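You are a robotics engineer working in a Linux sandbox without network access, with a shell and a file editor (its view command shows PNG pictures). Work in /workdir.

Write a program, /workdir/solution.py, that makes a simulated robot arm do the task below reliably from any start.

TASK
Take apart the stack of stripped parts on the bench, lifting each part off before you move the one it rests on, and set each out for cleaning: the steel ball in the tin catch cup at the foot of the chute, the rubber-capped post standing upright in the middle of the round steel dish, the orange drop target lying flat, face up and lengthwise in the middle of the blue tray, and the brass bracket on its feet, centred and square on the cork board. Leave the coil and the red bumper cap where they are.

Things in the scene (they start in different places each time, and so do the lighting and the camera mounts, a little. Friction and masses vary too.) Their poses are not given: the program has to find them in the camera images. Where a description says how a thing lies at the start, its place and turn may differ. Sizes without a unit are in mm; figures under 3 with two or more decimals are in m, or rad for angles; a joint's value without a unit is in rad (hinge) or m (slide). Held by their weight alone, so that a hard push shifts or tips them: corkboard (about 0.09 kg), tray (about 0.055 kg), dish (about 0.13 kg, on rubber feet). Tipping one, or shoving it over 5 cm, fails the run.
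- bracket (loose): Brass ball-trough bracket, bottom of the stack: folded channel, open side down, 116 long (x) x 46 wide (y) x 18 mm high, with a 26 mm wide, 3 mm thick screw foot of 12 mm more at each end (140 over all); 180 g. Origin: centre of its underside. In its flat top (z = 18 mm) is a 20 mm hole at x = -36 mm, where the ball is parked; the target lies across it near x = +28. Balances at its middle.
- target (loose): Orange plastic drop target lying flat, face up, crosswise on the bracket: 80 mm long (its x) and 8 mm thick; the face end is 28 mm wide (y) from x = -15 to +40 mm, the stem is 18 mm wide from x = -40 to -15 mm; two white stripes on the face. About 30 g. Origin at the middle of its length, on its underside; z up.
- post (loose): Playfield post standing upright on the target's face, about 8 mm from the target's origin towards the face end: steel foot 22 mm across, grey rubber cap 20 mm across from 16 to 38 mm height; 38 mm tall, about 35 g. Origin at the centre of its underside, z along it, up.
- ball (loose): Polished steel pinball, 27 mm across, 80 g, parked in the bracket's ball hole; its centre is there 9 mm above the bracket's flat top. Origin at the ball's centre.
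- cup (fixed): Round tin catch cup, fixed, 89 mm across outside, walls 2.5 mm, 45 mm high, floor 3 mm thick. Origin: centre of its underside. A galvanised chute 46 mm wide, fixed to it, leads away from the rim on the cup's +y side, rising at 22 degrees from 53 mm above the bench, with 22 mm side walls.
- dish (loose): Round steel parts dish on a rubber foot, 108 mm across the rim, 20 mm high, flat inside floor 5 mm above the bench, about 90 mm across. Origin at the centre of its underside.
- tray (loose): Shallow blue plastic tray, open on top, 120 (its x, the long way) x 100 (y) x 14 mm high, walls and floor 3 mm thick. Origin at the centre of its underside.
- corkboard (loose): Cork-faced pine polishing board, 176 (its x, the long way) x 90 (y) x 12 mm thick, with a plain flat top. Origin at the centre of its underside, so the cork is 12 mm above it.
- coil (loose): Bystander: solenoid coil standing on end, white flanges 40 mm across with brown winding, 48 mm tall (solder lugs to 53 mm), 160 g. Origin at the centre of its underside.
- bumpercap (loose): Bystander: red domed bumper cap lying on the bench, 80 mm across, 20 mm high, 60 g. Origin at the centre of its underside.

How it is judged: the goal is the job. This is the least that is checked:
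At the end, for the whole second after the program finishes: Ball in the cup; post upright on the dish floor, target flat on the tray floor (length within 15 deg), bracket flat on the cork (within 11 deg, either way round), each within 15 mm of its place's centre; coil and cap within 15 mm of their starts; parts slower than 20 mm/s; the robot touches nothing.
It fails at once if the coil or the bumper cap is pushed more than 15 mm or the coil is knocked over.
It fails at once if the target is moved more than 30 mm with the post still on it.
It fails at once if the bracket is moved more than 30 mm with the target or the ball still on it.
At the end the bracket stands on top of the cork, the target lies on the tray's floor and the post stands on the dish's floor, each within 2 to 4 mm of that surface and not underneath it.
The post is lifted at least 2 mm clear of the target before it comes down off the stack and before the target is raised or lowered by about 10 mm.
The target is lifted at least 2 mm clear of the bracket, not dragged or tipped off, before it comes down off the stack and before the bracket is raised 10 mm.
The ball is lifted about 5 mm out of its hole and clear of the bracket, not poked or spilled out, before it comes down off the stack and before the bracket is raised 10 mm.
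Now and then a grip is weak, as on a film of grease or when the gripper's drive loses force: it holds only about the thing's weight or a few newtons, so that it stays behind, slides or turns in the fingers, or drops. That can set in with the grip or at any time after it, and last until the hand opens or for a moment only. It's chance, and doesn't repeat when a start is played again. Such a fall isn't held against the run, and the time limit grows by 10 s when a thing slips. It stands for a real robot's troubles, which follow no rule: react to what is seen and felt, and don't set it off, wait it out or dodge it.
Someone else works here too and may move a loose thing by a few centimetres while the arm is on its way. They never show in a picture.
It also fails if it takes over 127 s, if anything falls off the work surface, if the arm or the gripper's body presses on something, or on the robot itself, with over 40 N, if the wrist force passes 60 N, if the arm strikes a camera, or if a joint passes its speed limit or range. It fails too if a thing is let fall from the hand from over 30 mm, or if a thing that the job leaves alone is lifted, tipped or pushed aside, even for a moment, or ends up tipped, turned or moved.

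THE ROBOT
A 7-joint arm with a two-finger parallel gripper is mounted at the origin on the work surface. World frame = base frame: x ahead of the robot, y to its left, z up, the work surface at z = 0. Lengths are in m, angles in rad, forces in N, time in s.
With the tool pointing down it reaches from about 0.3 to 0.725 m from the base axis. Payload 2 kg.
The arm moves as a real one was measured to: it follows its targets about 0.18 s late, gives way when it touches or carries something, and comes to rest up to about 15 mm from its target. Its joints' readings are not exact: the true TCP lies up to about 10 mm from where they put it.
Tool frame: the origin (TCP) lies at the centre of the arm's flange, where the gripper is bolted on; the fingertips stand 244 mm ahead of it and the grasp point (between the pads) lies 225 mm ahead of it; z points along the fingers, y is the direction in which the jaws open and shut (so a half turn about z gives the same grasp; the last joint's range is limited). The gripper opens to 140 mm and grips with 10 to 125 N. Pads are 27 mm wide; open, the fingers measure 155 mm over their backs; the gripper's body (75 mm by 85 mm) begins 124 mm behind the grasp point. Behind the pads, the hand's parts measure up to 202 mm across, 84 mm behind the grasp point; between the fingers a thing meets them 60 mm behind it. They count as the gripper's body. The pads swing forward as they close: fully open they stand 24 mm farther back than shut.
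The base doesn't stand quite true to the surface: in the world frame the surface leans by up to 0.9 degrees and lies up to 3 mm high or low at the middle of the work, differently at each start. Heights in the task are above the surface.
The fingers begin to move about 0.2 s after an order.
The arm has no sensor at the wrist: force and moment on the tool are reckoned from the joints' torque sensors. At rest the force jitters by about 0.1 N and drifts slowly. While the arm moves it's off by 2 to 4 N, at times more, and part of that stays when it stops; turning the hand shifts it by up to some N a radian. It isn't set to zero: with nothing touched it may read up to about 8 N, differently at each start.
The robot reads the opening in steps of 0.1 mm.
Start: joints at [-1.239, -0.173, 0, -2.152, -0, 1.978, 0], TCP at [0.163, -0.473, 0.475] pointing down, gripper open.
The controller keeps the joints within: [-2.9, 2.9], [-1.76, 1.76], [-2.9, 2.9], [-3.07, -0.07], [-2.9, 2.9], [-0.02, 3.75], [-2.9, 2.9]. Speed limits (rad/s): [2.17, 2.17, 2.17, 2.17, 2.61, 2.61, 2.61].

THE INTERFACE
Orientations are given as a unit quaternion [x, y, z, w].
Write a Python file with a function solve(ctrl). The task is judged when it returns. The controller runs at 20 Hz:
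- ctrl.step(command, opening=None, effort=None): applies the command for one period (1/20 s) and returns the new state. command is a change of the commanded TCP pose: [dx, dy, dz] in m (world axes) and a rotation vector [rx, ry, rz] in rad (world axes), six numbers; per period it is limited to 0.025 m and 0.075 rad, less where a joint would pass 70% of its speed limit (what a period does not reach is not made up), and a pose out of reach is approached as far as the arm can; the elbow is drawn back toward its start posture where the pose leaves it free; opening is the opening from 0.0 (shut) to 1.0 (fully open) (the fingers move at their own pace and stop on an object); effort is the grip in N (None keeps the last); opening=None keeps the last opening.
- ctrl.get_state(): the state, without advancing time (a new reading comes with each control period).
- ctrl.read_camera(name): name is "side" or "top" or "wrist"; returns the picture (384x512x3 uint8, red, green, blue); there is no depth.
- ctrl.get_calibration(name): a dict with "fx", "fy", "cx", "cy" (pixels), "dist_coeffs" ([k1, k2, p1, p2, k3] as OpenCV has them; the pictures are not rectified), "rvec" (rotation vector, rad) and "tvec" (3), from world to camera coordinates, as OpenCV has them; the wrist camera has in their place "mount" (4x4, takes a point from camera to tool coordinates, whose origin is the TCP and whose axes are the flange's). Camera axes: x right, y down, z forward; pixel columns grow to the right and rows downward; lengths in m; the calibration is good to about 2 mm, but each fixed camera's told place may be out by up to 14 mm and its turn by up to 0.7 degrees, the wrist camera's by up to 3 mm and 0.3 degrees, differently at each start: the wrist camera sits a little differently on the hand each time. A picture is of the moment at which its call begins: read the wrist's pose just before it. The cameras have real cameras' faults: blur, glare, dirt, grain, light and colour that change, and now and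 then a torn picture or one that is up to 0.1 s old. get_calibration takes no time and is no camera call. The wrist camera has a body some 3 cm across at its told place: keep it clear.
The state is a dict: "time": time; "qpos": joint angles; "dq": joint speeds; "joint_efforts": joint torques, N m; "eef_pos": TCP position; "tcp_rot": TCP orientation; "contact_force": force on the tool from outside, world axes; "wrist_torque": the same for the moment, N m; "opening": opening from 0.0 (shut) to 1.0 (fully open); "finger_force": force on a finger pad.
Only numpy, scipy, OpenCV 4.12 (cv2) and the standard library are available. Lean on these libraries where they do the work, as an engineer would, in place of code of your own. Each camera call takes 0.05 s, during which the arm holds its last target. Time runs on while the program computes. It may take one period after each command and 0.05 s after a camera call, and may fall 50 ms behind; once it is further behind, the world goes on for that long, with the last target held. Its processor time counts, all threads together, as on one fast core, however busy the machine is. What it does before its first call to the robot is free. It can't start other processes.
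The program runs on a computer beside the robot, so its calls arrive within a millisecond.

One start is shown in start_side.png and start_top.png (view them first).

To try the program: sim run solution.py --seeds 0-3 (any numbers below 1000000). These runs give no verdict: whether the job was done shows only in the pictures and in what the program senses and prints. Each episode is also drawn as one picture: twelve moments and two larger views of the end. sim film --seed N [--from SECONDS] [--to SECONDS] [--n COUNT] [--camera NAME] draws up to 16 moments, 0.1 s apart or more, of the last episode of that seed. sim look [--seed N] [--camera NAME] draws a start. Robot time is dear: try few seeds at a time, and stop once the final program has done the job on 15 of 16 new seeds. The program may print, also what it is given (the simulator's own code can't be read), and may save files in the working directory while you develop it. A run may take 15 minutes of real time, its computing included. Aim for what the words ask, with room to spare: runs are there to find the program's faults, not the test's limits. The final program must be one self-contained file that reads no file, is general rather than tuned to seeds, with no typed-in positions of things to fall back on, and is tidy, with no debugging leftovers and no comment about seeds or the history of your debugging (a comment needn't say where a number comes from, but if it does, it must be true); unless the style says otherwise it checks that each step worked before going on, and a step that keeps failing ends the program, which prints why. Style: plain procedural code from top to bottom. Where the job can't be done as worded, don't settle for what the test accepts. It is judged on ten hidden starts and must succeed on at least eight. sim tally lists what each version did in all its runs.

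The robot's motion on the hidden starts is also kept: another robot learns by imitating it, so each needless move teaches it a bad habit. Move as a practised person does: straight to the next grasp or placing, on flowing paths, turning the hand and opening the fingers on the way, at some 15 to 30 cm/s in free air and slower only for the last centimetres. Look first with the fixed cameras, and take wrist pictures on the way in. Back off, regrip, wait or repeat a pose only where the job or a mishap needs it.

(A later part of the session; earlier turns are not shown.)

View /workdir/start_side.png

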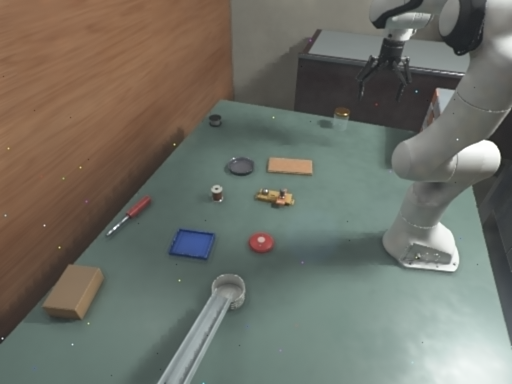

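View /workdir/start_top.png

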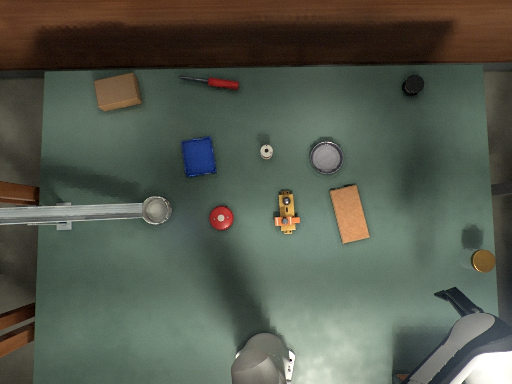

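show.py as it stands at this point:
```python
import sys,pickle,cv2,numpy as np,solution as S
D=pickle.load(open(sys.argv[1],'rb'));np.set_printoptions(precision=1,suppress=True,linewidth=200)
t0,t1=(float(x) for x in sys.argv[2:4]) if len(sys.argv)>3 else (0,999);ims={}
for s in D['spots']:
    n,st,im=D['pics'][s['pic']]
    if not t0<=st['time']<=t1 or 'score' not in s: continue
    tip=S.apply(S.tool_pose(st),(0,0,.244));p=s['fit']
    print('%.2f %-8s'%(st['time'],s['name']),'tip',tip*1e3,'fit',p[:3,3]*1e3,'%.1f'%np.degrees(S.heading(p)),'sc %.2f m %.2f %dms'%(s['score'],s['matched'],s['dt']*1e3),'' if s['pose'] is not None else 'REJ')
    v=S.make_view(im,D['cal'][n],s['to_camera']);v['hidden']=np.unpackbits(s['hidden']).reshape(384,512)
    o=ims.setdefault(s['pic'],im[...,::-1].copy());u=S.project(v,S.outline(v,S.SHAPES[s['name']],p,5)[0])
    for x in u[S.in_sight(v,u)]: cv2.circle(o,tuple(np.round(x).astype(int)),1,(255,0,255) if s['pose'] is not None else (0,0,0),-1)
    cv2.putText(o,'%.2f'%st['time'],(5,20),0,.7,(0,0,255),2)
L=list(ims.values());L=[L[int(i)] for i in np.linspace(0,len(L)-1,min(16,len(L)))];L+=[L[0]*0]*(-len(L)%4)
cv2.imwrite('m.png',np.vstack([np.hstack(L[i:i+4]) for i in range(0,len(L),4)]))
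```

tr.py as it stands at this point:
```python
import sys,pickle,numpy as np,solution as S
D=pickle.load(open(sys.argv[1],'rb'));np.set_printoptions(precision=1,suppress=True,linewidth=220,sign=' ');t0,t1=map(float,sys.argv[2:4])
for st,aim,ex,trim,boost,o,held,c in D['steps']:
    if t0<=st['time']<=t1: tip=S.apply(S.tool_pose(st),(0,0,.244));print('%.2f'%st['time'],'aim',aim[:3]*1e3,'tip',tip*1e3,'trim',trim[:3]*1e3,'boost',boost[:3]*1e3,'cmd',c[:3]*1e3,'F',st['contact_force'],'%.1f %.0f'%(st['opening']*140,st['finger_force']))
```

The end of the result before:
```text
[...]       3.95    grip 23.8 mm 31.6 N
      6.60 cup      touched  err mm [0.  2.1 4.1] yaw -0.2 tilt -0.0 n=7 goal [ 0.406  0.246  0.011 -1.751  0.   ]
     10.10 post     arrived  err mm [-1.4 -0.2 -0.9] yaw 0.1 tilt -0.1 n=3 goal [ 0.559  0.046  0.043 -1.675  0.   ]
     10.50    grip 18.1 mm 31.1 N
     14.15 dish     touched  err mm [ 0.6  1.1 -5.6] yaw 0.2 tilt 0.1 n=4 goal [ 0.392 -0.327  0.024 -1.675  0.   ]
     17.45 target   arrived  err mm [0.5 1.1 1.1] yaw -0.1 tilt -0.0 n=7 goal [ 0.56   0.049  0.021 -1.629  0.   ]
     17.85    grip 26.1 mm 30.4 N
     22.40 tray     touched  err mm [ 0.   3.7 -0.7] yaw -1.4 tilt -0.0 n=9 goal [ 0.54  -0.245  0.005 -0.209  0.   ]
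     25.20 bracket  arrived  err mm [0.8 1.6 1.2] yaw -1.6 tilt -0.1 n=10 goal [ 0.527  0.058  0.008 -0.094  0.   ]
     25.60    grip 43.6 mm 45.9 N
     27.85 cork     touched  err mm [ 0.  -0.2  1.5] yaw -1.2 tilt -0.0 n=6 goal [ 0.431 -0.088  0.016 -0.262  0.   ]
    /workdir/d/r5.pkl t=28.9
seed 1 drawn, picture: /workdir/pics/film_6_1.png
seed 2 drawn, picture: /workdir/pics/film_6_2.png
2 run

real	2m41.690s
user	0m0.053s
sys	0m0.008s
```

View /workdir/pics/film_6_1.png

```bash
cd /workdir; ls -la d; df -h . | tail -1; python3 show.py d/r5.pkl;python3 tr.py d/r5.pkl 2.9 4.2; python3 tr.py d/r5.pkl 5.9 7.2;  python3 tr.py d/r5.pkl 13.2 14.8; python3 tr.py d/r5.pkl 19 22.6
```

View /workdir/m.png

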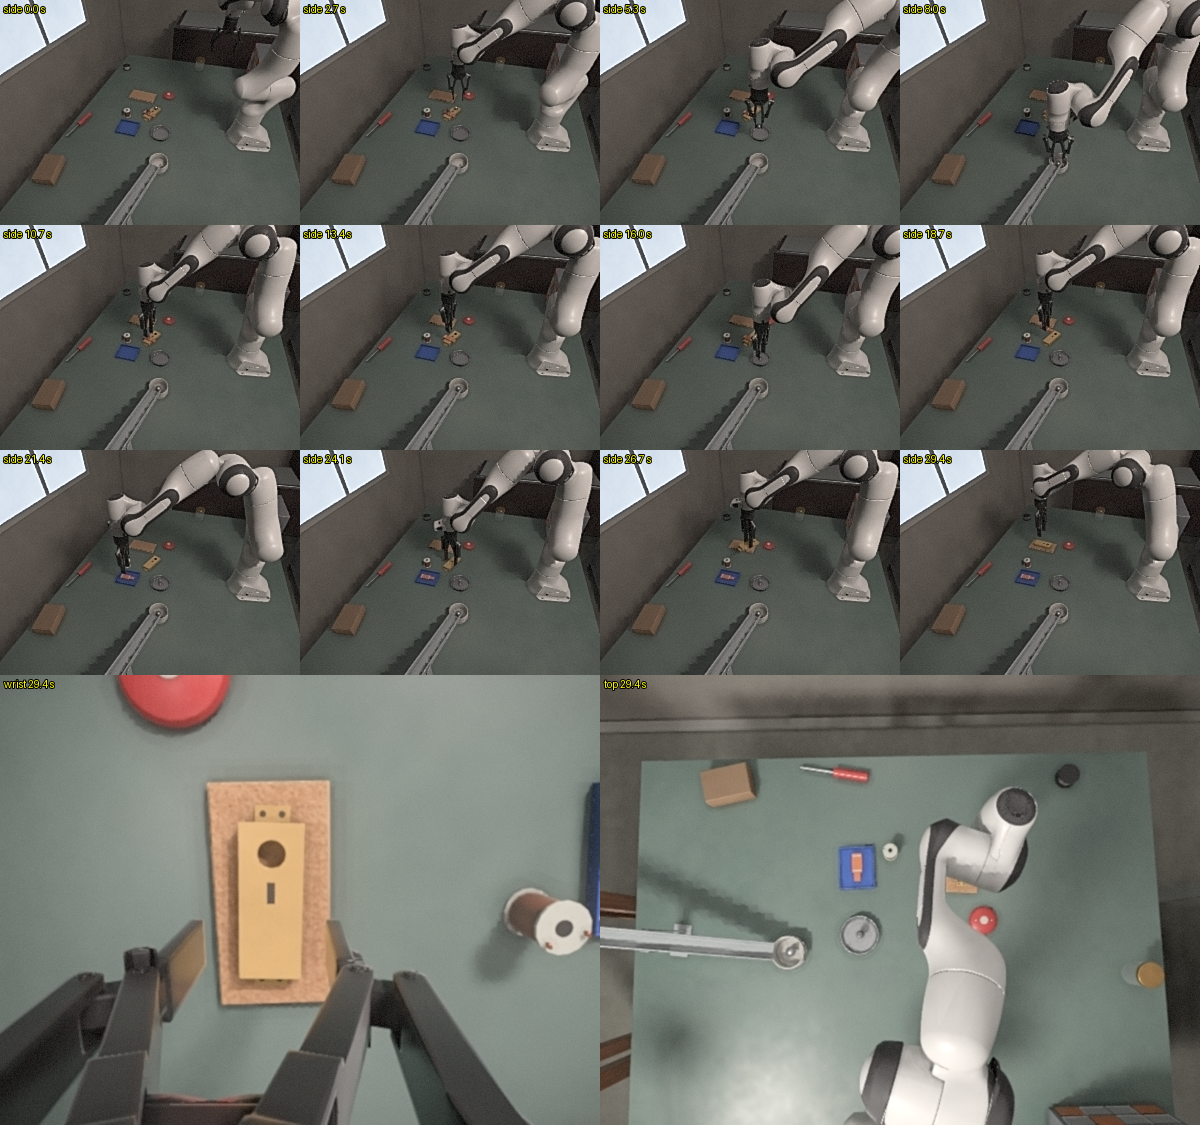

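```text
total 150876
drwxr-xr-x 2 agent agent     4096 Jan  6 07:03 .
drwxr-xr-x 6 agent agent     4096 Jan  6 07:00 ..
-rw-r--r-- 1 agent agent      400 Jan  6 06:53 armp.npy
-rw-r--r-- 1 agent agent  3540861 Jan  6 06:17 p0_1799216242194249676.pkl
-rw-r--r-- 1 agent agent  3540861 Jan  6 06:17 p0_1799216244642002514.pkl
-rw-r--r-- 1 agent agent  7947347 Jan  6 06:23 p1.pkl
-rw-r--r-- 1 agent agent 15433216 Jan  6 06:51 r4.pkl
-rw-r--r-- 1 agent agent 56902184 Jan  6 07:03 r5.pkl
-rw-r--r-- 1 agent agent 67108864 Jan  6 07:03 r6.pkl
/dev/vda        252G  2.6G   79G   4% /
2.40 bracket  tip [403.4 -86.7 126.9] fit [526.2  48.2   0.5] -11.9 sc 0.46 m 0.39 55ms REJ
2.55 bracket  tip [423.9 -51.5 120.2] fit [527.2  54.7   0.4] -5.7 sc 0.77 m 0.86 51ms 
2.55 ball     tip [423.9 -51.5 120.2] fit [490.8  57.9  27.4] -3.7 sc 0.48 m 0.75 12ms 
2.70 bracket  tip [441.  -23.6 114.2] fit [527.7  54.4   1.2] -5.8 sc 0.76 m 0.89 56ms 
2.70 ball     tip [441.  -23.6 114.2] fit [491.4  58.   28.2] -5.0 sc 0.47 m 0.73 11ms 
2.85 bracket  tip [460.8   8.  108.4] fit [528.5  54.6   0.7] -5.8 sc 0.72 m 0.97 32ms 
2.85 ball     tip [460.8   8.  108.4] fit [492.1  58.3  27.7] -5.6 sc 0.50 m 0.88 8ms 
3.00 bracket  tip [478.4  38.3 100.4] fit [528.6  54.7   3. ] -5.9 sc 0.76 m 0.89 60ms 
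3.00 ball     tip [478.4  38.3 100.4] fit [492.4  58.7  30. ] -5.6 sc 0.54 m 0.92 16ms 
3.15 bracket  tip [489.5  56.3  82.6] fit [528.9  55.5   3.1] -6.0 sc 0.66 m 0.92 59ms 
3.15 ball     tip [489.5  56.3  82.6] fit [492.6  59.5  30.2] -6.0 sc 0.64 m 1.00 16ms 
3.30 bracket  tip [492.8  59.4  54.3] fit [529.1  56.8   3.8] -6.0 sc 0.58 m 0.98 59ms 
3.30 ball     tip [492.8  59.4  54.3] fit [492.9  60.8  30.8] -6.2 sc 0.65 m 1.00 16ms 
3.45 bracket  tip [492.2  57.2  30.7] fit [528.9  57.8   4.3] -5.9 sc 0.60 m 0.97 55ms 
3.45 ball     tip [492.2  57.2  30.7] fit [492.9  61.9  31.3] -6.3 sc 0.61 m 0.97 12ms 
5.05 cup      tip [464.7 130.4 131.6] fit [406.9 242.4   4. ] -24.7 sc 0.38 m 0.77 39ms 
5.20 cup      tip [446.3 170.9 128.2] fit [405.4 241.3  -3.3] -24.8 sc 0.52 m 0.77 42ms 
5.35 cup      tip [428.7 207.4 127.4] fit [401.8 245.9  -9.5] -28.3 sc 0.53 m 0.63 45ms 
5.50 cup      tip [413.5 234.4 124.5] fit [407.7 245.4   6.3] -26.2 sc 0.55 m 0.88 84ms 
5.65 cup      tip [403.4 249.5 108.9] fit [405.9 242.7  -0.8] -26.5 sc 0.55 m 0.78 40ms 
5.80 cup      tip [401.1 251.2  80.8] fit [405.3 244.3   0.4] -26.9 sc 0.53 m 0.81 42ms 
5.95 cup      tip [404.5 245.4  50.2] fit [405.4 244.7  -0.1] -26.3 sc 0.48 m 0.79 42ms 
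8.35 bracket  tip [513.9 106.9 112.8] fit [531.   55.2   5.8] -5.6 sc 0.46 m 0.85 50ms 
8.50 bracket  tip [536.5  77.3 112.5] fit [531.   53.9   3.7] -5.5 sc 0.67 m 0.88 59ms 
8.65 bracket  tip [551.9  56.5 111.3] fit [530.7  53.5   2.5] -5.6 sc 0.67 m 0.97 64ms 
8.65 post     tip [551.9  56.5 111.3] fit [559.7  45.4  28.5] -5.0 sc 0.50 m 0.96 15ms 
8.80 bracket  tip [558.7  49.7 109.9] fit [530.5  53.2   1.8] -5.5 sc 0.74 m 0.97 51ms 
8.80 post     tip [558.7  49.7 109.9] fit [559.8  45.2  27.8] -6.2 sc 0.38 m 0.96 15ms REJ
8.95 bracket  tip [560.2  49.8 109.8] fit [530.5  53.1   1.5] -5.5 sc 0.72 m 0.98 65ms 
8.95 post     tip [560.2  49.8 109.8] fit [559.7  45.   27.5] -6.6 sc 0.37 m 0.96 22ms REJ
9.10 bracket  tip [560.3  48.4 109.9] fit [530.6  53.2   1.8] -5.5 sc 0.74 m 0.96 50ms 
9.10 post     tip [560.3  48.4 109.9] fit [559.8  45.1  27.8] -6.5 sc 0.37 m 1.00 11ms REJ
9.25 bracket  tip [560.6  46.4 110.1] fit [530.5  53.1   1.4] -5.5 sc 0.73 m 0.93 64ms 
9.25 post     tip [560.6  46.4 110.1] fit [559.6  44.8  27.4] -4.5 sc 0.40 m 0.92 16ms REJ
9.40 bracket  tip [560.7  45.9 110.2] fit [530.4  53.    1.4] -5.4 sc 0.73 m 0.96 56ms 
9.40 post     tip [560.7  45.9 110.2] fit [559.7  44.8  27.4] -3.4 sc 0.41 m 1.00 12ms 
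9.55 bracket  tip [560.5  45.9 110. ] fit [530.4  53.    1.3] -5.5 sc 0.72 m 0.97 71ms 
9.55 post     tip [560.5  45.9 110. ] fit [559.6  44.7  27.3] -4.0 sc 0.41 m 0.96 15ms 
9.70 bracket  tip [559.6  45.9 100.4] fit [530.2  53.5   1.2] -5.4 sc 0.73 m 0.96 66ms 
9.70 post     tip [559.6  45.9 100.4] fit [559.5  45.3  27.2] -6.2 sc 0.36 m 1.00 15ms REJ
9.85 bracket  tip [558.7  46.1  73.8] fit [530.2  54.5   1.6] -5.4 sc 0.66 m 0.96 76ms 
9.85 post     tip [558.7  46.1  73.8] fit [559.5  46.4  27.6] -6.4 sc 0.36 m 0.93 15ms REJ
10.00 bracket  tip [557.5  46.1  49.9] fit [530.1  55.4   2. ] -5.4 sc 0.61 m 0.98 73ms 
10.00 post     tip [557.5  46.1  49.9] fit [559.3  47.4  28. ] -5.0 sc 0.33 m 0.88 15ms REJ
12.40 dish     tip [ 398.9 -278.7   96. ] fit [ 390.3 -320.4    7.2] -3.2 sc 0.36 m 0.49 16ms REJ
12.55 dish     tip [ 387.2 -304.1   95.6] fit [ 391.  -329.1    1.8] 1.1 sc 0.47 m 0.58 19ms 
12.70 dish     tip [ 383.4 -313.2   94.4] fit [ 392.1 -327.2    1.5] -3.2 sc 0.50 m 0.68 15ms 
12.85 dish     tip [ 384.4 -314.    93.9] fit [ 392.2 -326.7    1.5] -3.9 sc 0.51 m 0.70 20ms 
13.00 dish     tip [ 388.  -320.1   85.3] fit [ 392.8 -325.8    5.7] -4.5 sc 0.56 m 0.63 31ms 
13.15 dish     tip [ 389.9 -325.8   60.7] fit [ 393.8 -324.5    5.8] -1.2 sc 0.54 m 0.45 28ms REJ
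16.00 bracket  tip [495.2 -85.5  77.8] fit [529.2  55.    0.6] -4.9 sc 0.57 m 0.72 59ms 
16.00 target   tip [495.2 -85.5  77.8] fit [559.5  53.7  18.6] -93.9 sc 0.53 m 1.00 60ms 
16.15 bracket  tip [509.6 -51.5  77.3] fit [529.7  55.5   0. ] -5.1 sc 0.88 m 0.87 63ms 
16.15 target   tip [509.6 -51.5  77.3] fit [559.7  53.4  18. ] -93.5 sc 0.94 m 0.85 52ms 
16.30 bracket  tip [525.6 -15.   77.1] fit [529.8  55.1  -1.5] -5.1 sc 0.82 m 0.93 67ms 
16.30 target   tip [525.6 -15.   77.1] fit [559.9  52.6  16.5] -93.5 sc 0.99 m 0.77 55ms 
16.45 bracket  tip [541.7  20.2  76.6] fit [530.   54.3  -0.1] -5.3 sc 0.88 m 0.97 59ms 
16.45 target   tip [541.7  20.2  76.6] fit [560.   52.6  17.9] -93.7 sc 0.92 m 0.88 48ms 
16.60 bracket  tip [553.4  44.6  70.3] fit [530.2  54.4   1.2] -5.4 sc 0.75 m 0.89 65ms 
16.60 target   tip [553.4  44.6  70.3] fit [560.   52.8  19.3] -93.5 sc 0.98 m 0.91 51ms 
16.75 bracket  tip [558.5  54.8  53.2] fit [530.3  55.    1.6] -5.4 sc 0.60 m 0.99 64ms 
16.75 target   tip [558.5  54.8  53.2] fit [560.   53.3  19.7] -93.3 sc 0.97 m 0.95 71ms 
16.90 bracket  tip [558.9  51.2  32.4] fit [530.2  55.9   1.9] -5.4 sc 0.57 m 0.96 76ms 
16.90 target   tip [558.9  51.2  32.4] fit [559.8  54.4  19.9] -93.1 sc 0.98 m 0.93 55ms 
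19.20 tray     tip [ 550.9 -151.7   72.4] fit [ 536.9 -253.1    0.3] 169.3 sc 0.45 m 0.97 27ms 
19.35 tray     tip [ 549.2 -184.4   72.8] fit [ 534.3 -245.9   -0.4] 167.9 sc 0.54 m 0.98 20ms 
19.50 tray     tip [ 546.7 -212.5   72.3] fit [ 533.7 -246.7   -2.5] 168.1 sc 0.56 m 1.00 28ms 
19.65 tray     tip [ 541.7 -232.6   65.3] fit [ 533.7 -245.5   -1. ] 168.2 sc 0.67 m 1.00 19ms 
19.80 tray     tip [ 539.2 -242.7   46.5] fit [ 534.  -244.8   -1.1] 168.1 sc 0.70 m 1.00 32ms 
19.95 tray     tip [ 538.4 -237.1   28. ] fit [ 534.8 -242.5   -4.4] 168.1 sc 0.68 m 0.85 27ms 
20.10 tray     tip [ 539.6 -229.7   18.8] fit [ 534.5 -244.1   -1. ] 168.0 sc 0.65 m 1.00 28ms 
20.25 tray     tip [ 540.3 -229.3   18.3] fit [ 534.4 -244.1   -1.2] 168.0 sc 0.65 m 0.99 23ms 
20.40 tray     tip [ 541.8 -230.1   19.5] fit [ 534.4 -244.    -1.2] 168.0 sc 0.66 m 0.99 19ms 
23.60 bracket  tip [ 540.4 -143.9   60.5] fit [524.6  54.2   1.4] -6.0 sc 0.56 m 0.78 67ms 
23.75 bracket  tip [ 538.2 -103.3   57.3] fit [525.1  55.    1.8] -5.7 sc 0.89 m 0.90 59ms 
23.90 bracket  tip [535.7 -67.7  57.1] fit [525.6  55.8   1.3] -5.8 sc 0.92 m 0.97 64ms 
24.05 bracket  tip [532.7 -29.1  57.6] fit [526.1  55.6   3.4] -5.8 sc 0.82 m 0.81 51ms 
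24.20 bracket  tip [529.3  11.4  57.6] fit [526.7  56.2   2. ] -6.0 sc 0.85 m 0.99 55ms 
24.35 bracket  tip [526.6  43.8  55.3] fit [526.8  56.5   3. ] -5.9 sc 0.94 m 0.99 67ms 
24.50 bracket  tip [525.2  59.4  44.4] fit [526.8  57.3   3.9] -5.6 sc 1.00 m 1.00 67ms 
24.65 bracket  tip [524.9  60.   25. ] fit [526.7  58.1   4.4] -5.4 sc 0.98 m 1.00 55ms 
24.80 bracket  tip [525.1  56.2  14.5] fit [526.7  58.3   3.4] -5.3 sc 1.00 m 1.00 56ms 
24.95 bracket  tip [526.6  55.6  13.6] fit [526.6  58.3   3.3] -5.4 sc 1.02 m 0.99 67ms 
26.20 cork     tip [523.4  46.9  65.7] fit [430.1 -86.9   3.3] 164.6 sc 0.66 m 0.96 28ms 
26.35 cork     tip [509.8  23.4  76.8] fit [431.2 -87.8   1. ] 164.8 sc 1.06 m 0.99 23ms 
26.50 cork     tip [485.2 -11.9  73.5] fit [430.6 -89.2  -2.8] 165.0 sc 0.84 m 1.00 27ms 
26.65 cork     tip [460.1 -49.7  68. ] fit [430.8 -88.   -0.9] 165.1 sc 0.62 m 1.00 43ms 
26.80 cork     tip [441.7 -77.2  65. ] fit [430.3 -88.1  -1.5] 165.0 sc 0.63 m 1.00 19ms 
26.95 cork     tip [431.4 -91.6  52.6] fit [430.2 -87.8  -3. ] 164.9 sc 0.61 m 0.99 40ms 
2.95 aim [ 486.4   50.    87.7] tip [ 473.4   29.1  103.6] trim [ 0.2  0.6 -0.2] boost [13.1 10.2 -8.9] cmd [  6.   11.  -14.8] F [ 0.5 -0.4 -4.2] 49.0 0
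3.00 aim [ 489.4   54.9   80.6] tip [ 478.4   38.3  100.4] trim [ 0.2  0.6 -0.2] boost [ 12.1   8.4 -10.4] cmd [ 1.8  3.2 -8.7] F [-1.2 -1.7 -1.1] 49.0 0
3.10 aim [ 491.8   59.    62.1] tip [ 487.1   51.6   89.8] trim [ 0.2  0.6 -0.3] boost [  3.8   0.5 -16.6] cmd [ -6.8  -1.3 -23.9] F [ 0.8 -0.7 -3.3] 49.0 0
3.15 aim [ 492.3   59.5   53.9] tip [ 489.5   56.3   82.6] trim [ 0.2  0.6 -0.3] boost [  2.3  -1.4 -16.3] cmd [-1.6 -1.2 -8.7] F [ 1.6 -0.5 -0.5] 49.0 0
3.25 aim [ 492.3   58.9   41.1] tip [ 492.6   59.1   63.9] trim [ 0.2  0.6 -0.4] boost [  1.6  -4.  -14.3] cmd [ -1.1  -3.5 -10.8] F [ 0.3 -1.4 -3.7] 49.0 0
3.30 aim [ 492.4   58.8   36.5] tip [ 492.8   59.4   54.3] trim [ 0.2  0.6 -0.5] boost [  1.3  -2.9 -12.2] cmd [-0.6  0.8 -2.7] F [-0.9 -0.8 -2.6] 49.0 0
3.40 aim [ 492.4   58.7   30. ] tip [ 492.6   57.7   37.2] trim [ 0.2  0.5 -0.6] boost [ 0.9 -1.2 -9.5] cmd [-0.7  1.8 -3.8] F [ 0.4 -0.8 -5. ] 49.0 0
3.45 aim [ 492.4   58.9   27.8] tip [ 492.2   57.2   30.7] trim [ 0.2  0.6 -0.5] boost [ 0.9 -0.8 -7.7] cmd [-0.2  0.8 -0.3] F [-0.6 -0.8 -4.8] 49.0 0
3.55 aim [ 492.6   59.2   25.1] tip [ 492.2   57.4   22.3] trim [ 0.2  0.7 -0.1] boost [ 1.1 -0.3 -5.9] cmd [ 0.   1.3 -0.5] F [-0.4 -1.9 -4. ] 49.0 0
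3.60 aim [ 492.6   59.3   24.7] tip [ 492.2   58.2   20.2] trim [ 0.2  0.7  0.2] boost [-2.1 -3.   1.8] cmd [-4.8  0.6  7.6] F [ 0.7 -2.5 -2.7] 49.0 0
3.65 aim [ 492.6   59.3   24.6] tip [ 492.8   58.4   20.2] trim [ 0.2  0.8  0.5] boost [-6.1 -0.6  4.1] cmd [-0.9 -1.4  2.6] F [-0.3 -2.3 -3.4] 49.0 0
3.70 aim [ 492.6   59.3   24.5] tip [ 493.    59.3   20.7] trim [ 0.2  0.8  0.7] boost [-7.1 -0.1  4.4] cmd [-0.2 -1.   0.5] F [-0.4 -1.8 -3.5] 49.0 0
3.75 aim [ 492.6   59.3   24.5] tip [ 493.4   60.5   21.6] trim [ 0.2  0.8  0.9] boost [-6.9 -0.5  4.1] cmd [-0.  -0.7 -0.1] F [-2.  -1.3 -3. ] 49.0 0
3.80 aim [ 492.6   59.3   24.5] tip [ 493.8   61.6   22.5] trim [ 0.1  0.7  1.1] boost [-6.6 -1.2  3.8] cmd [ 0.  -0.9 -0.2] F [-0.8 -1.1 -2.4] 39.1 0
3.85 aim [ 492.6   59.3   24.5] tip [ 494.1   62.3   23.4] trim [ 0.1  0.6  1.2] boost [-6.2 -2.   3.4] cmd [ 0.1 -0.9 -0.3] F [-2.8 -0.1 -0.3] 26.7 2
3.90 aim [ 492.6   59.3   24.5] tip [ 494.    62.4   24. ] trim [ 0.   0.5  1.3] boost [-5.8 -2.7  2.9] cmd [ 0.1 -0.7 -0.4] F [-0.2 -1.3 -3.7] 23.8 32
3.95 aim [ 492.6   59.3   24.5] tip [ 493.8   62.    24.3] trim [-0.   0.4  1.3] boost [-5.  -3.   2.5] cmd [ 0.4 -0.3 -0.4] F [-0.6 -1.2 -3.7] 23.8 32
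4.00 aim [ 492.6   59.3   26.5] tip [ 493.7   61.2   24.2] trim [-0.1  0.3  1.3] boost [-2.8 -0.1  6.9] cmd [ 5.   1.3  6.4] F [ 0.3 -0.9 -3.7] 23.8 32
4.05 aim [ 492.6   59.3   30.5] tip [ 493.7   60.6   24.2] trim [-0.1  0.3  1.3] boost [-1.2  0.5  9.6] cmd [ 1.9  0.2  6.7] F [ 1.  -2.2 -4.3] 23.8 32
4.10 aim [ 492.6   59.3   36.5] tip [ 493.4   60.4   24.6] trim [-0.1  0.3  1.3] boost [-1.2  0.4 12. ] cmd [-0.1  0.   8.4] F [ 1.4 -2.1 -5.1] 23.8 32
4.15 aim [ 492.6   59.3   44.5] tip [ 492.7   60.2   25.9] trim [-0.1  0.3  1.4] boost [-1.2  0.3 14.5] cmd [-0.2 -0.  10.6] F [-1.  -2.7 -6.7] 23.8 32
4.20 aim [ 492.6   59.3   54. ] tip [ 492.    59.8   28.9] trim [-0.1  0.3  1.4] boost [-1.2  0.3 16.7] cmd [-0.2  0.1 11.6] F [-2.2 -0.  -5.7] 23.8 32
5.90 aim [ 405.6  247.3   38.8] tip [ 403.6  247.4   59.9] trim [-0.2  0.4  1.4] boost [  3.6  -3.1 -14. ] cmd [  0.9  -1.5 -11.1] F [-2.6  0.4 -4.8] 23.8 32
5.95 aim [ 405.9  246.8   33.8] tip [ 404.5  245.4   50.2] trim [-0.2  0.4  1.4] boost [  3.4  -3.5 -11.9] cmd [-0.1 -1.  -2.8] F [ 0.4 -1.3 -5.9] 23.8 32
6.05 aim [ 406.1  246.    26.9] tip [ 406.6  242.6   33.7] trim [-0.2  0.5  1.4] boost [ 2.5 -2.5 -9.2] cmd [-1.1  0.3 -4.3] F [-1.4 -1.8 -5.1] 23.8 32
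6.10 aim [ 406.   245.8   24.4] tip [ 407.   242.    27.6] trim [-0.3  0.6  1.5] boost [ 1.2 -0.8 -7.6] cmd [-1.7  1.6 -0.8] F [-0.2 -1.7 -5.9] 23.8 32
6.15 aim [ 405.9  245.7   22.7] tip [ 407.2  242.    22.9] trim [-0.3  0.7  1.6] boost [ 0.5  0.  -6.5] cmd [-1.   0.9 -0.5] F [ 0.8 -1.8 -5.4] 23.8 32
6.20 aim [ 405.8  245.7   21.4] tip [ 407.1  242.6   19.6] trim [-0.3  0.9  1.8] boost [ 0.   0.6 -5.7] cmd [-0.7  0.6 -0.3] F [ 1.1 -2.6 -5. ] 23.8 32
6.25 aim [ 405.8  245.6   20.3] tip [ 406.5  243.8   17.4] trim [-0.4  1.   2. ] boost [ 0.1  0.5 -5.4] cmd [-0.2 -0.  -0.6] F [ 1.3 -2.6 -5.6] 23.8 32
6.30 aim [ 405.7  245.6   19.1] tip [ 405.8  245.4   16.3] trim [-0.4  1.   2.2] boost [ 0.4 -0.2 -5.4] cmd [ 0.2 -0.6 -1.1] F [ 1.2 -4.  -5.6] 23.8 32
6.35 aim [ 405.7  245.6   17.8] tip [ 405.1  246.8   15.9] trim [-0.4  1.1  2.4] boost [ 0.8 -0.9 -5.6] cmd [ 0.3 -0.6 -1.2] F [-0.5 -2.9 -5. ] 23.8 32
6.40 aim [ 405.7  245.6   16.6] tip [ 404.7  248.    15.8] trim [-0.4  1.   2.6] boost [ 1.2 -1.5 -5.8] cmd [ 0.3 -0.6 -1.3] F [-0.7 -1.4 -4.2] 23.8 32
6.45 aim [ 405.7  245.6   15.3] tip [ 404.6  248.7   15.6] trim [-0.4  0.9  2.7] boost [ 1.5 -2.1 -6.1] cmd [ 0.3 -0.6 -1.4] F [-1.9 -1.3 -4.3] 23.8 32
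6.50 aim [ 405.6  245.6   14.1] tip [ 404.8  248.8   15.4] trim [-0.3  0.8  2.7] boost [ 1.6 -2.5 -6.3] cmd [ 0.2 -0.5 -1.4] F [-2.4 -2.  -5.1] 23.8 32
6.55 aim [ 405.6  245.6   12.8] tip [ 405.1  248.3   14.9] trim [-0.3  0.7  2.8] boost [ 1.7 -2.6 -6.5] cmd [ 0.1 -0.2 -1.4] F [-1.3 -1.9 -4.3] 23.8 32
6.60 aim [ 405.6  245.6   11.6] tip [ 405.7  247.7   14.6] trim [-0.3  0.7  2.8] boost [ 1.6 -2.4 -6.6] cmd [-0.   0.  -1.4] F [-3.1 -1.6  0.2] 23.8 32
6.65 aim [ 405.6  245.6   14.6] tip [ 406.6  247.4   14.7] trim [-0.3  0.6  2.8] boost [-1.6 -3.5  1. ] cmd [-2.  -3.7 10.7] F [-1.7 -0.3  0.1] 23.8 32
6.70 aim [ 405.6  245.6   14.6] tip [ 407.2  247.2   14.7] trim [-0.3  0.5  2.8] boost [-3.2 -3.   1.8] cmd [-0.5 -0.   0.8] F [-0.5 -1.5 -1.1] 23.8 32
6.75 aim [ 405.6  245.6   14.6] tip [ 407.5  247.    14.9] trim [-0.4  0.4  2.8] boost [-4.2 -2.8  2.1] cmd [-0.3  0.1  0.3] F [ 0.4 -1.1 -3.9] 23.8 32
6.80 aim [ 405.6  245.6   14.6] tip [ 407.6  246.7   14.9] trim [-0.5  0.4  2.8] boost [-4.4 -2.4  2. ] cmd [-0.1  0.1 -0.1] F [ 0.7 -1.8 -4.6] 23.8 32
6.85 aim [ 405.6  245.6   14.6] tip [ 407.6  246.4   14.7] trim [-0.5  0.3  2.8] boost [-4.6 -2.1  1.9] cmd [-0.1  0.1 -0. ] F [ 0.4 -1.6 -3.6] 33.8 0
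6.90 aim [ 405.6  245.6   14.6] tip [ 407.6  246.3   14.6] trim [-0.6  0.3  2.7] boost [-4.7 -1.9  2. ] cmd [-0.2  0.1  0.1] F [ 0.1 -1.1 -3.9] 38.8 0
< truncated lines 143-147 >
... 405.6  245.6   44.1] tip [ 405.7  245.4   20.1] trim [-0.7  0.3  2.8] boost [-1.2  0.5 16.4] cmd [-0.1 -0.1 11.6] F [-0.3 -1.1 -5.3] 39.0 0
7.20 aim [ 405.6  245.6   53.9] tip [ 405.8  245.1   25.7] trim [-0.7  0.3  2.9] boost [-1.3  0.7 17.4] cmd [-0.1  0.  10.9] F [-3.3 -0.9 -6.7] 39.0 0
13.25 aim [ 392.1 -326.7   37.7] tip [ 390.7 -326.1   44.5] trim [-0.6  0.2  2.4] boost [ 3.5  3.  -8.3] cmd [-0.4  0.7 -2.4] F [-0.3 -1.3 -3.6] 18.1 31
13.30 aim [ 392.1 -326.6   35.9] tip [ 391.2 -325.4   38.5] trim [-0.6  0.2  2.4] boost [ 3.   2.6 -6.9] cmd [-0.6 -0.3 -0.4] F [-0.4 -1.9 -5. ] 18.1 31
13.35 aim [ 392.2 -326.6   34.5] tip [ 391.9 -324.7   34.2] trim [-0.6  0.1  2.5] boost [ 2.5  2.  -6. ] cmd [-0.7 -0.6 -0.4] F [ 0.1 -2.3 -5.7] 18.1 31
13.40 aim [ 392.2 -326.6   33.2] tip [ 392.6 -324.2   31.4] trim [-0.6  0.1  2.7] boost [ 1.9  1.3 -5.5] cmd [-0.7 -0.6 -0.6] F [-0.9 -2.5 -4.6] 18.1 31
13.45 aim [ 392.2 -326.6   32. ] tip [ 393.  -324.2   30.1] trim [-0.6 -0.   2.9] boost [ 1.5  0.9 -5.3] cmd [-0.5 -0.4 -0.9] F [-1.5 -1.7 -4.5] 18.1 31
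13.50 aim [ 392.2 -326.5   30.7] tip [ 393.2 -324.5   29.7] trim [-0.6 -0.1  3. ] boost [ 1.3  0.8 -5.3] cmd [-0.3 -0.2 -1.1] F [-1.2 -1.2 -3.9] 18.1 31
13.55 aim [ 392.2 -326.5   29.5] tip [ 393.2 -325.2   29.7] trim [-0.7 -0.2  3.1] boost [ 1.3  0.9 -5.5] cmd [-0.   0.1 -1.3] F [-1.3 -1.  -3.8] 18.1 31
13.60 aim [ 392.2 -326.5   28.2] tip [ 393.  -326.1   29.7] trim [-0.7 -0.2  3.2] boost [ 1.5  1.3 -5.8] cmd [ 0.1  0.3 -1.4] F [ 0.1 -0.9 -4.4] 18.1 31
13.65 aim [ 392.2 -326.5   27. ] tip [ 392.7 -326.9   29.6] trim [-0.7 -0.2  3.3] boost [ 1.7  1.7 -6. ] cmd [ 0.2  0.4 -1.5] F [ 1.6 -0.2 -4.5] 18.1 31
13.70 aim [ 392.2 -326.5   25.7] tip [ 392.4 -327.3   29.3] trim [-0.7 -0.2  3.2] boost [ 2.   2.  -6.3] cmd [ 0.2  0.4 -1.5] F [ 1.  -1.6 -4.8] 18.1 31
13.75 aim [ 392.2 -326.5   24.5] tip [ 392.2 -327.4   28.8] trim [-0.8 -0.2  3.2] boost [ 2.2  2.3 -6.5] cmd [ 0.2  0.3 -1.5] F [ 0.5 -1.1 -5. ] 18.1 31
13.80 aim [ 392.2 -326.5   23.2] tip [ 392.1 -327.1   28.1] trim [-0.8 -0.2  3.1] boost [ 2.3  2.4 -6.6] cmd [ 0.2  0.1 -1.5] F [ 0.9 -1.6 -4.9] 18.1 31
13.85 aim [ 392.2 -326.5   22. ] tip [ 392.2 -326.7   27.1] trim [-0.8 -0.1  3. ] boost [ 2.3  2.3 -6.7] cmd [ 0.1 -0.  -1.4] F [ 0.8 -2.6 -4.1] 18.1 31
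13.90 aim [ 392.2 -326.5   20.7] tip [ 392.3 -326.2   25.9] trim [-0.8 -0.1  2.9] boost [ 2.3  2.1 -6.7] cmd [ 0.  -0.2 -1.4] F [ 0.4 -1.2 -3.9] 18.1 31
13.95 aim [ 392.2 -326.5   19.5] tip [ 392.5 -325.7   24.5] trim [-0.8 -0.1  2.8] boost [ 2.3  1.8 -6.6] cmd [ 0.  -0.3 -1.3] F [-0.3 -1.2 -4.1] 18.1 31
14.00 aim [ 392.2 -326.5   18.2] tip [ 392.6 -325.4   23. ] trim [-0.8 -0.2  2.8] boost [ 2.3  1.5 -6.6] cmd [ 0.  -0.3 -1.3] F [-1.3 -1.5 -5.1] 18.1 31
14.05 aim [ 392.2 -326.5   17. ] tip [ 392.7 -325.2   21.5] trim [-0.8 -0.2  2.7] boost [ 2.3  1.2 -6.5] cmd [ 0.  -0.3 -1.3] F [ 0.  -0.8 -4.7] 18.1 31
14.10 aim [ 392.2 -326.5   15.7] tip [ 392.7 -325.3   20. ] trim [-0.8 -0.3  2.6] boost [ 2.2  1.1 -6.4] cmd [-0.  -0.2 -1.3] F [ 0.1 -1.2 -3.8] 18.1 31
14.15 aim [ 392.2 -326.5   14.5] tip [ 392.8 -325.4   18.7] trim [-0.8 -0.3  2.5] boost [ 2.2  1.1 -6.4] cmd [-0.1  0.  -1.3] F [-1.5  1.5 14.9] 18.1 33
14.20 aim [ 392.2 -326.5   18.7] tip [ 393.5 -325.9   18.8] trim [-0.8 -0.3  2.5] boost [-0.8 -1.7 -0.4] cmd [  1.5   0.4  10.2] F [-0.5 -0.4  1.7] 18.1 32
14.25 aim [ 392.2 -326.5   18.7] tip [ 393.6 -326.1   18.8] trim [-0.9 -0.4  2.5] boost [-2.2 -1.3  0.2] cmd [-0.1  0.2  0.6] F [ 1.  -0.6 -0.1] 18.1 31
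14.30 aim [ 392.2 -326.5   18.7] tip [ 393.5 -326.3   18.9] trim [-1.  -0.4  2.5] boost [-2.6 -1.1  0.4] cmd [ 0.   0.2  0.2] F [ 0.2 -0.3 -2.4] 18.1 31
14.35 aim [ 392.2 -326.5   18.7] tip [ 393.4 -326.4   18.9] trim [-1.  -0.4  2.5] boost [-2.6 -1.1  0.2] cmd [ 0.1  0.  -0.1] F [ 0.  -0.6 -2.7] 18.1 31
14.40 aim [ 392.2 -326.5   18.7] tip [ 393.3 -326.5   18.9] trim [-1.1 -0.4  2.5] boost [-2.5 -1.   0.3] cmd [ 0.   0.1 -0. ] F [ 0.  -0.8 -3.3] 28.0 0
14.45 aim [ 392.2 -326.5   18.7] tip [ 393.3 -326.5   18.9] trim [-1.1 -0.4  2.5] boost [-2.5 -1.   0.2] cmd [ 0.  0. -0.] F [-0.1 -0.8 -4. ] 38.8 0
14.50 aim [ 392.2 -326.5   20.7] tip [ 393.3 -326.5   18.9] trim [-1.1 -0.4  2.5] boost [-2.3 -1.7  6.4] cmd [ 1.4 -0.7  8.2] F [ 0.2 -1.4 -3.6] 40.0 0
14.55 aim [ 392.2 -326.5   24.7] tip [ 393.1 -326.5   18.8] trim [-1.1 -0.4  2.5] boost [-2.1 -1.8  8.8] cmd [ 0.2  0.   6.4] F [ 0.1 -0.9 -4. ] 40.0 0
14.60 aim [ 392.2 -326.5   30.7] tip [ 392.5 -326.3   19.3] trim [-1.1 -0.4  2.5] boost [-2.1 -1.6 11.1] cmd [-0.1  0.2  8.3] F [ 0.4  0.  -4.1] 40.0 0
14.65 aim [ 392.2 -326.5   38.7] tip [ 392.  -326.1   21. ] trim [-1.2 -0.4  2.5] boost [-2.  -1.5 13.6] cmd [-0.2  0.2 10.5] F [ 0.7 -1.8 -5.1] 40.0 0
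14.70 aim [ 392.2 -326.5   46.6] tip [ 391.9 -325.9   24.6] trim [-1.2 -0.4  2.5] boost [-2.  -1.6 14.3] cmd [-0.1 -0.   8.7] F [-0.1 -2.8 -7.1] 40.0 0
14.75 aim [ 392.3 -326.3   53.3] tip [ 392.2 -325.9   30.2] trim [-1.1 -0.4  2.6] boost [-1.9 -1.6 13.6] cmd [ 0.2  0.4  6.1] F [-0.4 -0.6 -6.6] 40.0 0
14.80 aim [ 393.2 -324.3   59.3] tip [ 392.9 -326.    37.6] trim [-1.1 -0.4  2.7] boost [-1.8  3.2 12.6] cmd [ 0.4  6.6  5. ] F [-1.7 -2.  -5.9] 40.0 0
19.00 aim [ 551.8 -148.1   72.5] tip [ 550.4 -111.    72.9] trim [-1.2 -0.5  1.8] boost [  5.  -11.1  -1.9] cmd [ -1.  -24.9   0. ] F [-0.3 -0.9 -4.9] 26.1 30
19.05 aim [ 551.3 -161.6   72.3] tip [ 550.8 -120.6   72.5] trim [-1.2 -0.5  1.8] boost [  5.  -12.1  -1.8] cmd [ -0.8 -17.3  -0.1] F [-0.4 -0.3 -5.6] 26.1 30
19.15 aim [ 550.2 -187.7   72. ] tip [ 551.2 -141.1   72.4] trim [-1.2 -0.5  1.8] boost [  4.9 -12.9  -1.8] cmd [ -1.1 -24.9  -0.3] F [ 0.4  0.7 -3.8] 26.1 30
19.20 aim [ 549.8 -199.    71.9] tip [ 550.9 -151.7   72.4] trim [-1.2 -0.5  1.8] boost [  4.7 -12.5  -1.8] cmd [ -0.7 -13.   -0.2] F [-0.4  0.2 -4. ] 26.1 30
19.30 aim [ 549.  -217.8   71.7] tip [ 549.9 -173.9   72.7] trim [-1.2 -0.6  1.8] boost [  4.6 -12.1  -1.9] cmd [ -0.9 -18.   -0.2] F [ 0.2  0.5 -4.2] 26.1 30
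19.35 aim [ 547.7 -226.9   71.7] tip [ 549.2 -184.4   72.8] trim [-1.2 -0.7  1.8] boost [  3.7 -11.7  -1.8] cmd [-2.4 -8.8  0.1] F [ 0.7 -0.5 -4.3] 26.1 30
19.45 aim [ 544.6 -242.6   66.9] tip [ 547.6 -204.    72.7] trim [-1.2 -0.8  1.8] boost [  7.3 -12.8  -4.8] cmd [ -2.7 -13.8  -7.8] F [ 0.3  0.1 -4.9] 26.1 30
19.50 aim [ 543.2 -249.2   63. ] tip [ 546.7 -212.5   72.3] trim [-1.2 -0.8  1.8] boost [  6.8 -13.8  -6.6] cmd [-1.7 -5.8 -5.7] F [-0.2  0.1 -2.7] 26.1 30
19.60 aim [ 541.  -256.2   50. ] tip [ 543.5 -226.9   68.7] trim [-1.2 -1.   1.7] boost [ -1.4 -10.1 -11.2] cmd [-10.4  -1.5 -17.7] F [ 0.8 -0.6 -2.8] 26.1 30
19.65 aim [ 540.2 -257.8   43.6] tip [ 541.7 -232.6   65.3] trim [-1.2 -1.1  1.7] boost [ -1.9  -8.4 -11.8] cmd [-1.3  0.5 -7. ] F [-0.2  0.4 -3.1] 26.1 30
19.75 aim [ 539.5 -254.1   35.1] tip [ 540.1 -240.9   53.6] trim [-1.2 -1.4  1.5] boost [ -1.8  -4.9 -10.1] cmd [-0.6  6.9 -7. ] F [ 0.8 -0.6 -3.8] 26.1 30
19.80 aim [ 539.3 -252.1   32.1] tip [ 539.2 -242.7   46.5] trim [-1.2 -1.6  1.4] boost [-1.  -2.4 -8.8] cmd [ 0.6  4.3 -1.8] F [-1.4 -0.3 -4.2] 26.1 30
19.90 aim [ 539.1 -248.9   25.2] tip [ 538.3 -240.2   33.1] trim [-1.2 -1.8  1.3] boost [-0.4 -1.4 -7.9] cmd [ 0.4  3.4 -6.1] F [-0.1  1.1 -5.8] 26.1 30
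19.95 aim [ 539.  -248.    22.3] tip [ 538.4 -237.1   28. ] trim [-1.1 -2.   1.3] boost [-0.8 -3.3 -7.1] cmd [-0.7 -1.5 -2.1] F [-0.1  0.2 -5.4] 26.1 30
20.05 aim [ 539.  -247.1   21.2] tip [ 539.2 -231.4   20.8] trim [-1.1 -3.2  1.5] boost [ 6.2 -8.1 -3.3] cmd [ 7.4 -5.4  2.9] F [-0.9 -0.4 -6.2] 26.1 30
20.10 aim [ 539.1 -246.7   20.9] tip [ 539.6 -229.7   18.8] trim [-1.1 -3.8  1.6] boost [ 4.1 -8.2 -2.2] cmd [ 0.2 -0.9  0.9] F [-1.4  0.8 -4.9] 26.1 30
20.20 aim [ 539.2 -246.2   20.2] tip [ 539.8 -229.1   17.9] trim [-1.2 -5.3  2. ] boost [ 2.8 -8.6 -1.7] cmd [-0.3 -1.4  0.2] F [-1.8 -0.2 -4.6] 26.5 23
20.25 aim [ 539.3 -245.9   20. ] tip [ 540.3 -229.3   18.3] trim [-1.2 -6.   2.1] boost [ 2.8 -8.5 -1.9] cmd [ 0.2 -0.3 -0.3] F [-0.3  0.5 -5. ] 26.5 23
20.35 aim [ 539.6 -245.5   19.4] tip [ 541.4 -229.9   19.2] trim [-1.3 -7.3  2.3] boost [ 3.  -8.5 -2.2] cmd [ 0.1 -0.8 -0.8] F [-0.4 -0.6 -4.8] 26.5 23
20.40 aim [ 539.6 -245.4   19.2] tip [ 541.8 -230.1   19.5] trim [-1.4 -7.9  2.3] boost [ 3.2 -8.7 -2.5] cmd [-0.1 -0.6 -0.5] F [-0.   0.1 -4.9] 26.5 23
20.50 aim [ 539.7 -245.2   18.7] tip [ 542.  -230.6   19.7] trim [-1.6 -9.1  2.3] boost [ 3.6 -8.8 -2.8] cmd [-0.2 -1.1 -0.8] F [ 0.3  0.3 -4.4] 26.5 23
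20.55 aim [ 539.7 -245.2   18.4] tip [ 541.9 -230.9   19.7] trim [-1.7 -9.7  2.3] boost [ 3.9 -8.7 -2.9] cmd [-0.1 -0.5 -0.4] F [ 0.6 -0.2 -5.2] 26.5 23
20.60 aim [ 539.7 -245.2   18.2] tip [ 541.7 -231.3   19.7] trim [ -1.8 -10.3   2.3] boost [ 4.2 -8.7 -3. ] cmd [-0.  -0.5 -0.4] F [ 0.2  0.3 -4.7] 26.5 23
20.65 aim [ 539.7 -245.2   17.9] tip [ 541.5 -231.8   19.7] trim [ -1.9 -10.9   2.2] boost [ 4.4 -8.5 -3.1] cmd [-0.  -0.5 -0.4] F [ 0.2  0.9 -4.6] 26.5 23
20.70 aim [ 539.7 -245.2   17.7] tip [ 541.2 -232.4   19.6] trim [ -1.9 -11.4   2.2] boost [ 4.7 -8.3 -3.2] cmd [ 0.  -0.4 -0.3] F [ 0.4  0.1 -4.4] 26.5 23
20.75 aim [ 539.7 -245.2   17.5] tip [ 540.9 -232.9   19.5] trim [ -2.  -11.9   2.1] boost [ 4.9 -8.1 -3.2] cmd [ 0.  -0.4 -0.3] F [-0.7  0.3 -4.6] 26.5 23
20.80 aim [ 539.7 -245.2   17.3] tip [ 540.6 -233.4   19.3] trim [ -2.  -12.4   2.1] boost [ 5.2 -7.9 -3.3] cmd [ 0.  -0.4 -0.3] F [-0.1 -0.1 -4.5] 26.5 23
20.85 aim [ 539.7 -245.2   17.1] tip [ 540.3 -233.8   19.1] trim [ -2.1 -12.9   2. ] boost [ 5.4 -7.7 -3.3] cmd [ 0.  -0.4 -0.3] F [-0.3 -0.1 -4.6] 26.5 23
20.90 aim [ 539.7 -245.2   16.9] tip [ 540.  -234.2   18.8] trim [ -2.1 -13.3   1.9] boost [ 5.6 -7.6 -3.3] cmd [ 0.  -0.4 -0.3] F [-0.5  0.1 -3.9] 26.5 23
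20.95 aim [ 539.7 -245.2   16.7] tip [ 539.8 -234.5   18.5] trim [ -2.1 -13.8   1.9] boost [ 5.7 -7.5 -3.4] cmd [ 0.  -0.3 -0.3] F [-0.4  1.  -4.6] 26.5 23
21.00 aim [ 539.7 -245.2   16.5] tip [ 539.7 -234.8   18.2] trim [ -2.1 -14.2   1.8] boost [ 5.9 -7.4 -3.4] cmd [ 0.  -0.3 -0.2] F [ 0.1  1.5 -4.1] 26.5 23
21.05 aim [ 539.7 -245.2   16.3] tip [ 539.6 -235.1   17.9] trim [ -2.1 -14.6   1.8] boost [ 6.  -7.3 -3.4] cmd [ 0.  -0.3 -0.2] F [ 0.1  2.5 -5. ] 26.5 23
21.10 aim [ 539.7 -245.2   16.1] tip [ 539.6 -235.4   17.6] trim [ -2.1 -15.    1.7] boost [ 6.2 -7.3 -3.4] cmd [ 0.  -0.3 -0.3] F [ 0.7  2.4 -4.8] 26.5 23
21.15 aim [ 539.7 -245.2   15.9] tip [ 539.5 -235.8   17.4] trim [ -2.1 -15.4   1.7] boost [ 6.3 -7.1 -3.4] cmd [ 0.  -0.3 -0.2] F [ 0.   1.  -4.2] 26.5 23
21.20 aim [ 539.7 -245.2   15.8] tip [ 539.5 -236.1   17.2] trim [ -2.1 -15.8   1.6] boost [ 6.4 -7.  -3.4] cmd [-0.  -0.3 -0.2] F [-1.1  0.6 -4.1] 26.5 23
21.25 aim [ 539.7 -245.2   15.6] tip [ 539.5 -236.4   16.9] trim [ -2.1 -16.1   1.6] boost [ 6.5 -6.9 -3.4] cmd [-0.  -0.3 -0.2] F [-0.9  1.2 -4.3] 26.5 23
21.30 aim [ 539.7 -245.2   15.4] tip [ 539.5 -236.8   16.7] trim [ -2.1 -16.5   1.5] boost [ 6.6 -6.7 -3.4] cmd [-0.  -0.2 -0.2] F [-0.2  1.1 -4.9] 26.5 23
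21.35 aim [ 539.7 -245.2   15.2] tip [ 539.6 -237.1   16.5] trim [ -2.1 -16.8   1.5] boost [ 6.7 -6.5 -3.4] cmd [-0.  -0.2 -0.2] F [ 0.2  0.8 -4.5] 26.5 23
21.40 aim [ 539.7 -245.2   15. ] tip [ 539.6 -237.5   16.3] trim [ -2.1 -17.1   1.5] boost [ 6.7 -6.4 -3.4] cmd [-0.  -0.2 -0.2] F [ 0.2  0.7 -5. ] 26.5 23
21.45 aim [ 539.7 -245.2   14.8] tip [ 539.6 -237.7   16. ] trim [ -2.1 -17.4   1.4] boost [ 6.6 -6.2 -3.4] cmd [-0.  -0.2 -0.2] F [ 0.   0.8 -4.5] 26.5 23
21.50 aim [ 539.7 -245.2   14.6] tip [ 539.7 -238.    15.8] trim [ -2.1 -17.7   1.4] boost [ 6.6 -6.  -3.4] cmd [-0.  -0.2 -0.2] F [ 0.2  0.7 -4. ] 26.5 23
21.55 aim [ 539.7 -245.2   14.4] tip [ 539.6 -238.3   15.6] trim [ -2.1 -18.    1.3] boost [ 6.6 -5.8 -3.4] cmd [-0.  -0.2 -0.2] F [ 0.2  0.7 -4. ] 26.5 23
21.60 aim [ 539.7 -245.2   14.2] tip [ 539.6 -238.5   15.3] trim [ -2.1 -18.3   1.3] boost [ 6.9 -5.9 -3.5] cmd [-0.  -0.2 -0.4] F [ 0.   0.3 -3.8] 26.5 23
21.65 aim [ 539.7 -245.2   13.9] tip [ 539.6 -238.7   15.1] trim [ -2.1 -18.6   1.3] boost [ 7.  -5.9 -3.6] cmd [-0.  -0.2 -0.5] F [ 0.2 -0.1 -3.7] 26.5 23
21.70 aim [ 539.7 -245.2   13.5] tip [ 539.6 -239.    14.9] trim [ -2.  -18.8   1.2] boost [ 7.1 -5.8 -3.7] cmd [-0.  -0.2 -0.5] F [ 0.3  0.3 -3.1] 26.5 23
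21.75 aim [ 539.7 -245.2   13.1] tip [ 539.8 -239.2   14.6] trim [ -2.  -19.    1.2] boost [ 7.  -5.7 -3.8] cmd [-0.1 -0.2 -0.6] F [-0.6  0.6 -3.3] 26.5 23
21.80 aim [ 539.7 -245.2   12.5] tip [ 539.9 -239.5   14.3] trim [ -2.  -19.3   1.2] boost [ 7.  -5.6 -3.9] cmd [-0.1 -0.2 -0.7] F [ 0.3  0.3 -3.8] 26.5 23
21.85 aim [ 539.7 -245.2   11.9] tip [ 539.9 -239.8   13.8] trim [ -2.1 -19.5   1.1] boost [ 6.9 -5.5 -4. ] cmd [-0.1 -0.1 -0.8] F [-0.2 -0.9 -4.6] 26.5 23
21.90 aim [ 539.7 -245.2   11.2] tip [ 539.9 -240.    13.3] trim [ -2.1 -19.7   1.1] boost [ 6.8 -5.4 -4.1] cmd [-0.1 -0.1 -0.8] F [ 0.4 -1.1 -4.2] 26.5 23
21.95 aim [ 539.7 -245.2   10.4] tip [ 539.9 -240.2   12.7] trim [ -2.1 -19.9   1.1] boost [ 6.8 -5.3 -4.2] cmd [-0.1 -0.1 -0.9] F [ 1.  -1.2 -4. ] 26.5 23
22.00 aim [ 539.7 -245.2    9.6] tip [ 539.9 -240.4   12. ] trim [ -2.1 -20.1   1. ] boost [ 6.7 -5.2 -4.3] cmd [-0.1 -0.1 -1. ] F [ 0.8 -1.3 -4.3] 26.5 23
22.05 aim [ 539.7 -245.2    8.7] tip [ 539.9 -240.5   11.3] trim [ -2.1 -20.2   1. ] boost [ 6.6 -5.2 -4.4] cmd [-0.1 -0.1 -1. ] F [ 0.4 -1.1 -5.2] 26.5 23
22.10 aim [ 539.7 -245.2    7.7] tip [ 539.8 -240.7   10.4] trim [ -2.1 -20.4   0.9] boost [ 6.5 -5.1 -4.5] cmd [-0.1 -0.1 -1.1] F [ 0.5  0.2 -3.7] 26.5 23
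22.15 aim [ 539.7 -245.2    6.7] tip [ 539.8 -240.8    9.5] trim [ -2.1 -20.6   0.9] boost [ 6.5 -5.  -4.6] cmd [-0.1 -0.1 -1.1] F [-0.8  1.3 -3. ] 26.5 23
22.20 aim [ 539.7 -245.2    5.6] tip [ 539.8 -241.     8.5] trim [ -2.1 -20.7   0.8] boost [ 6.4 -4.9 -4.6] cmd [-0.1 -0.1 -1.2] F [-0.5  2.1 -3.3] 26.5 23
22.25 aim [ 539.7 -245.2    4.5] tip [ 539.7 -241.1    7.4] trim [ -2.1 -20.9   0.8] boost [ 6.3 -4.9 -4.7] cmd [-0.1 -0.1 -1.2] F [-0.2  0.7 -3.2] 26.5 23
22.30 aim [ 539.7 -245.2    3.3] tip [ 539.7 -241.3    6.3] trim [ -2.1 -21.    0.8] boost [ 6.2 -4.8 -4.7] cmd [-0.1 -0.1 -1.3] F [-0.1  0.4 -3.8] 26.5 23
22.35 aim [ 539.7 -245.2    2.1] tip [ 539.7 -241.4    5.1] trim [ -2.1 -21.1   0.7] boost [ 6.1 -4.8 -4.8] cmd [-0.1 -0.1 -1.3] F [-0.1  0.  -3.9] 26.5 23
22.40 aim [ 539.7 -245.2    0.9] tip [ 539.7 -241.5    4. ] trim [ -2.1 -21.3   0.7] boost [ 6.1 -4.7 -4.8] cmd [-0.1 -0.1 -1.3] F [-0.5 -0.6  1.1] 26.5 25
22.45 aim [ 539.7 -245.2    4. ] tip [ 540.5 -242.     4. ] trim [ -2.1 -21.4   0.7] boost [ 3.6 -2.7 -1.7] cmd [ 0.1  0.1  6.3] F [-0.7 -1.7 -3.5] 26.8 19
22.50 aim [ 539.7 -245.2    4. ] tip [ 540.7 -242.1    4. ] trim [ -2.1 -21.5   0.7] boost [ 2.8 -2.2 -1.3] cmd [-0.2  0.   0.4] F [-1.5 -1.5 -4.1] 26.8 19
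22.55 aim [ 539.7 -245.2    4. ] tip [ 540.8 -242.3    4.1] trim [ -2.2 -21.7   0.7] boost [ 2.5 -2.  -1.1] cmd [-0.2 -0.   0.2] F [-0.8 -1.5 -5. ] 26.8 19
22.60 aim [ 539.7 -245.2    4. ] tip [ 540.8 -242.3    4.1] trim [ -2.2 -21.8   0.7] boost [ 2.4 -1.9 -1.1] cmd [-0.1 -0.1 -0. ] F [-1.3 -1.8 -5.5] 26.8 19
```

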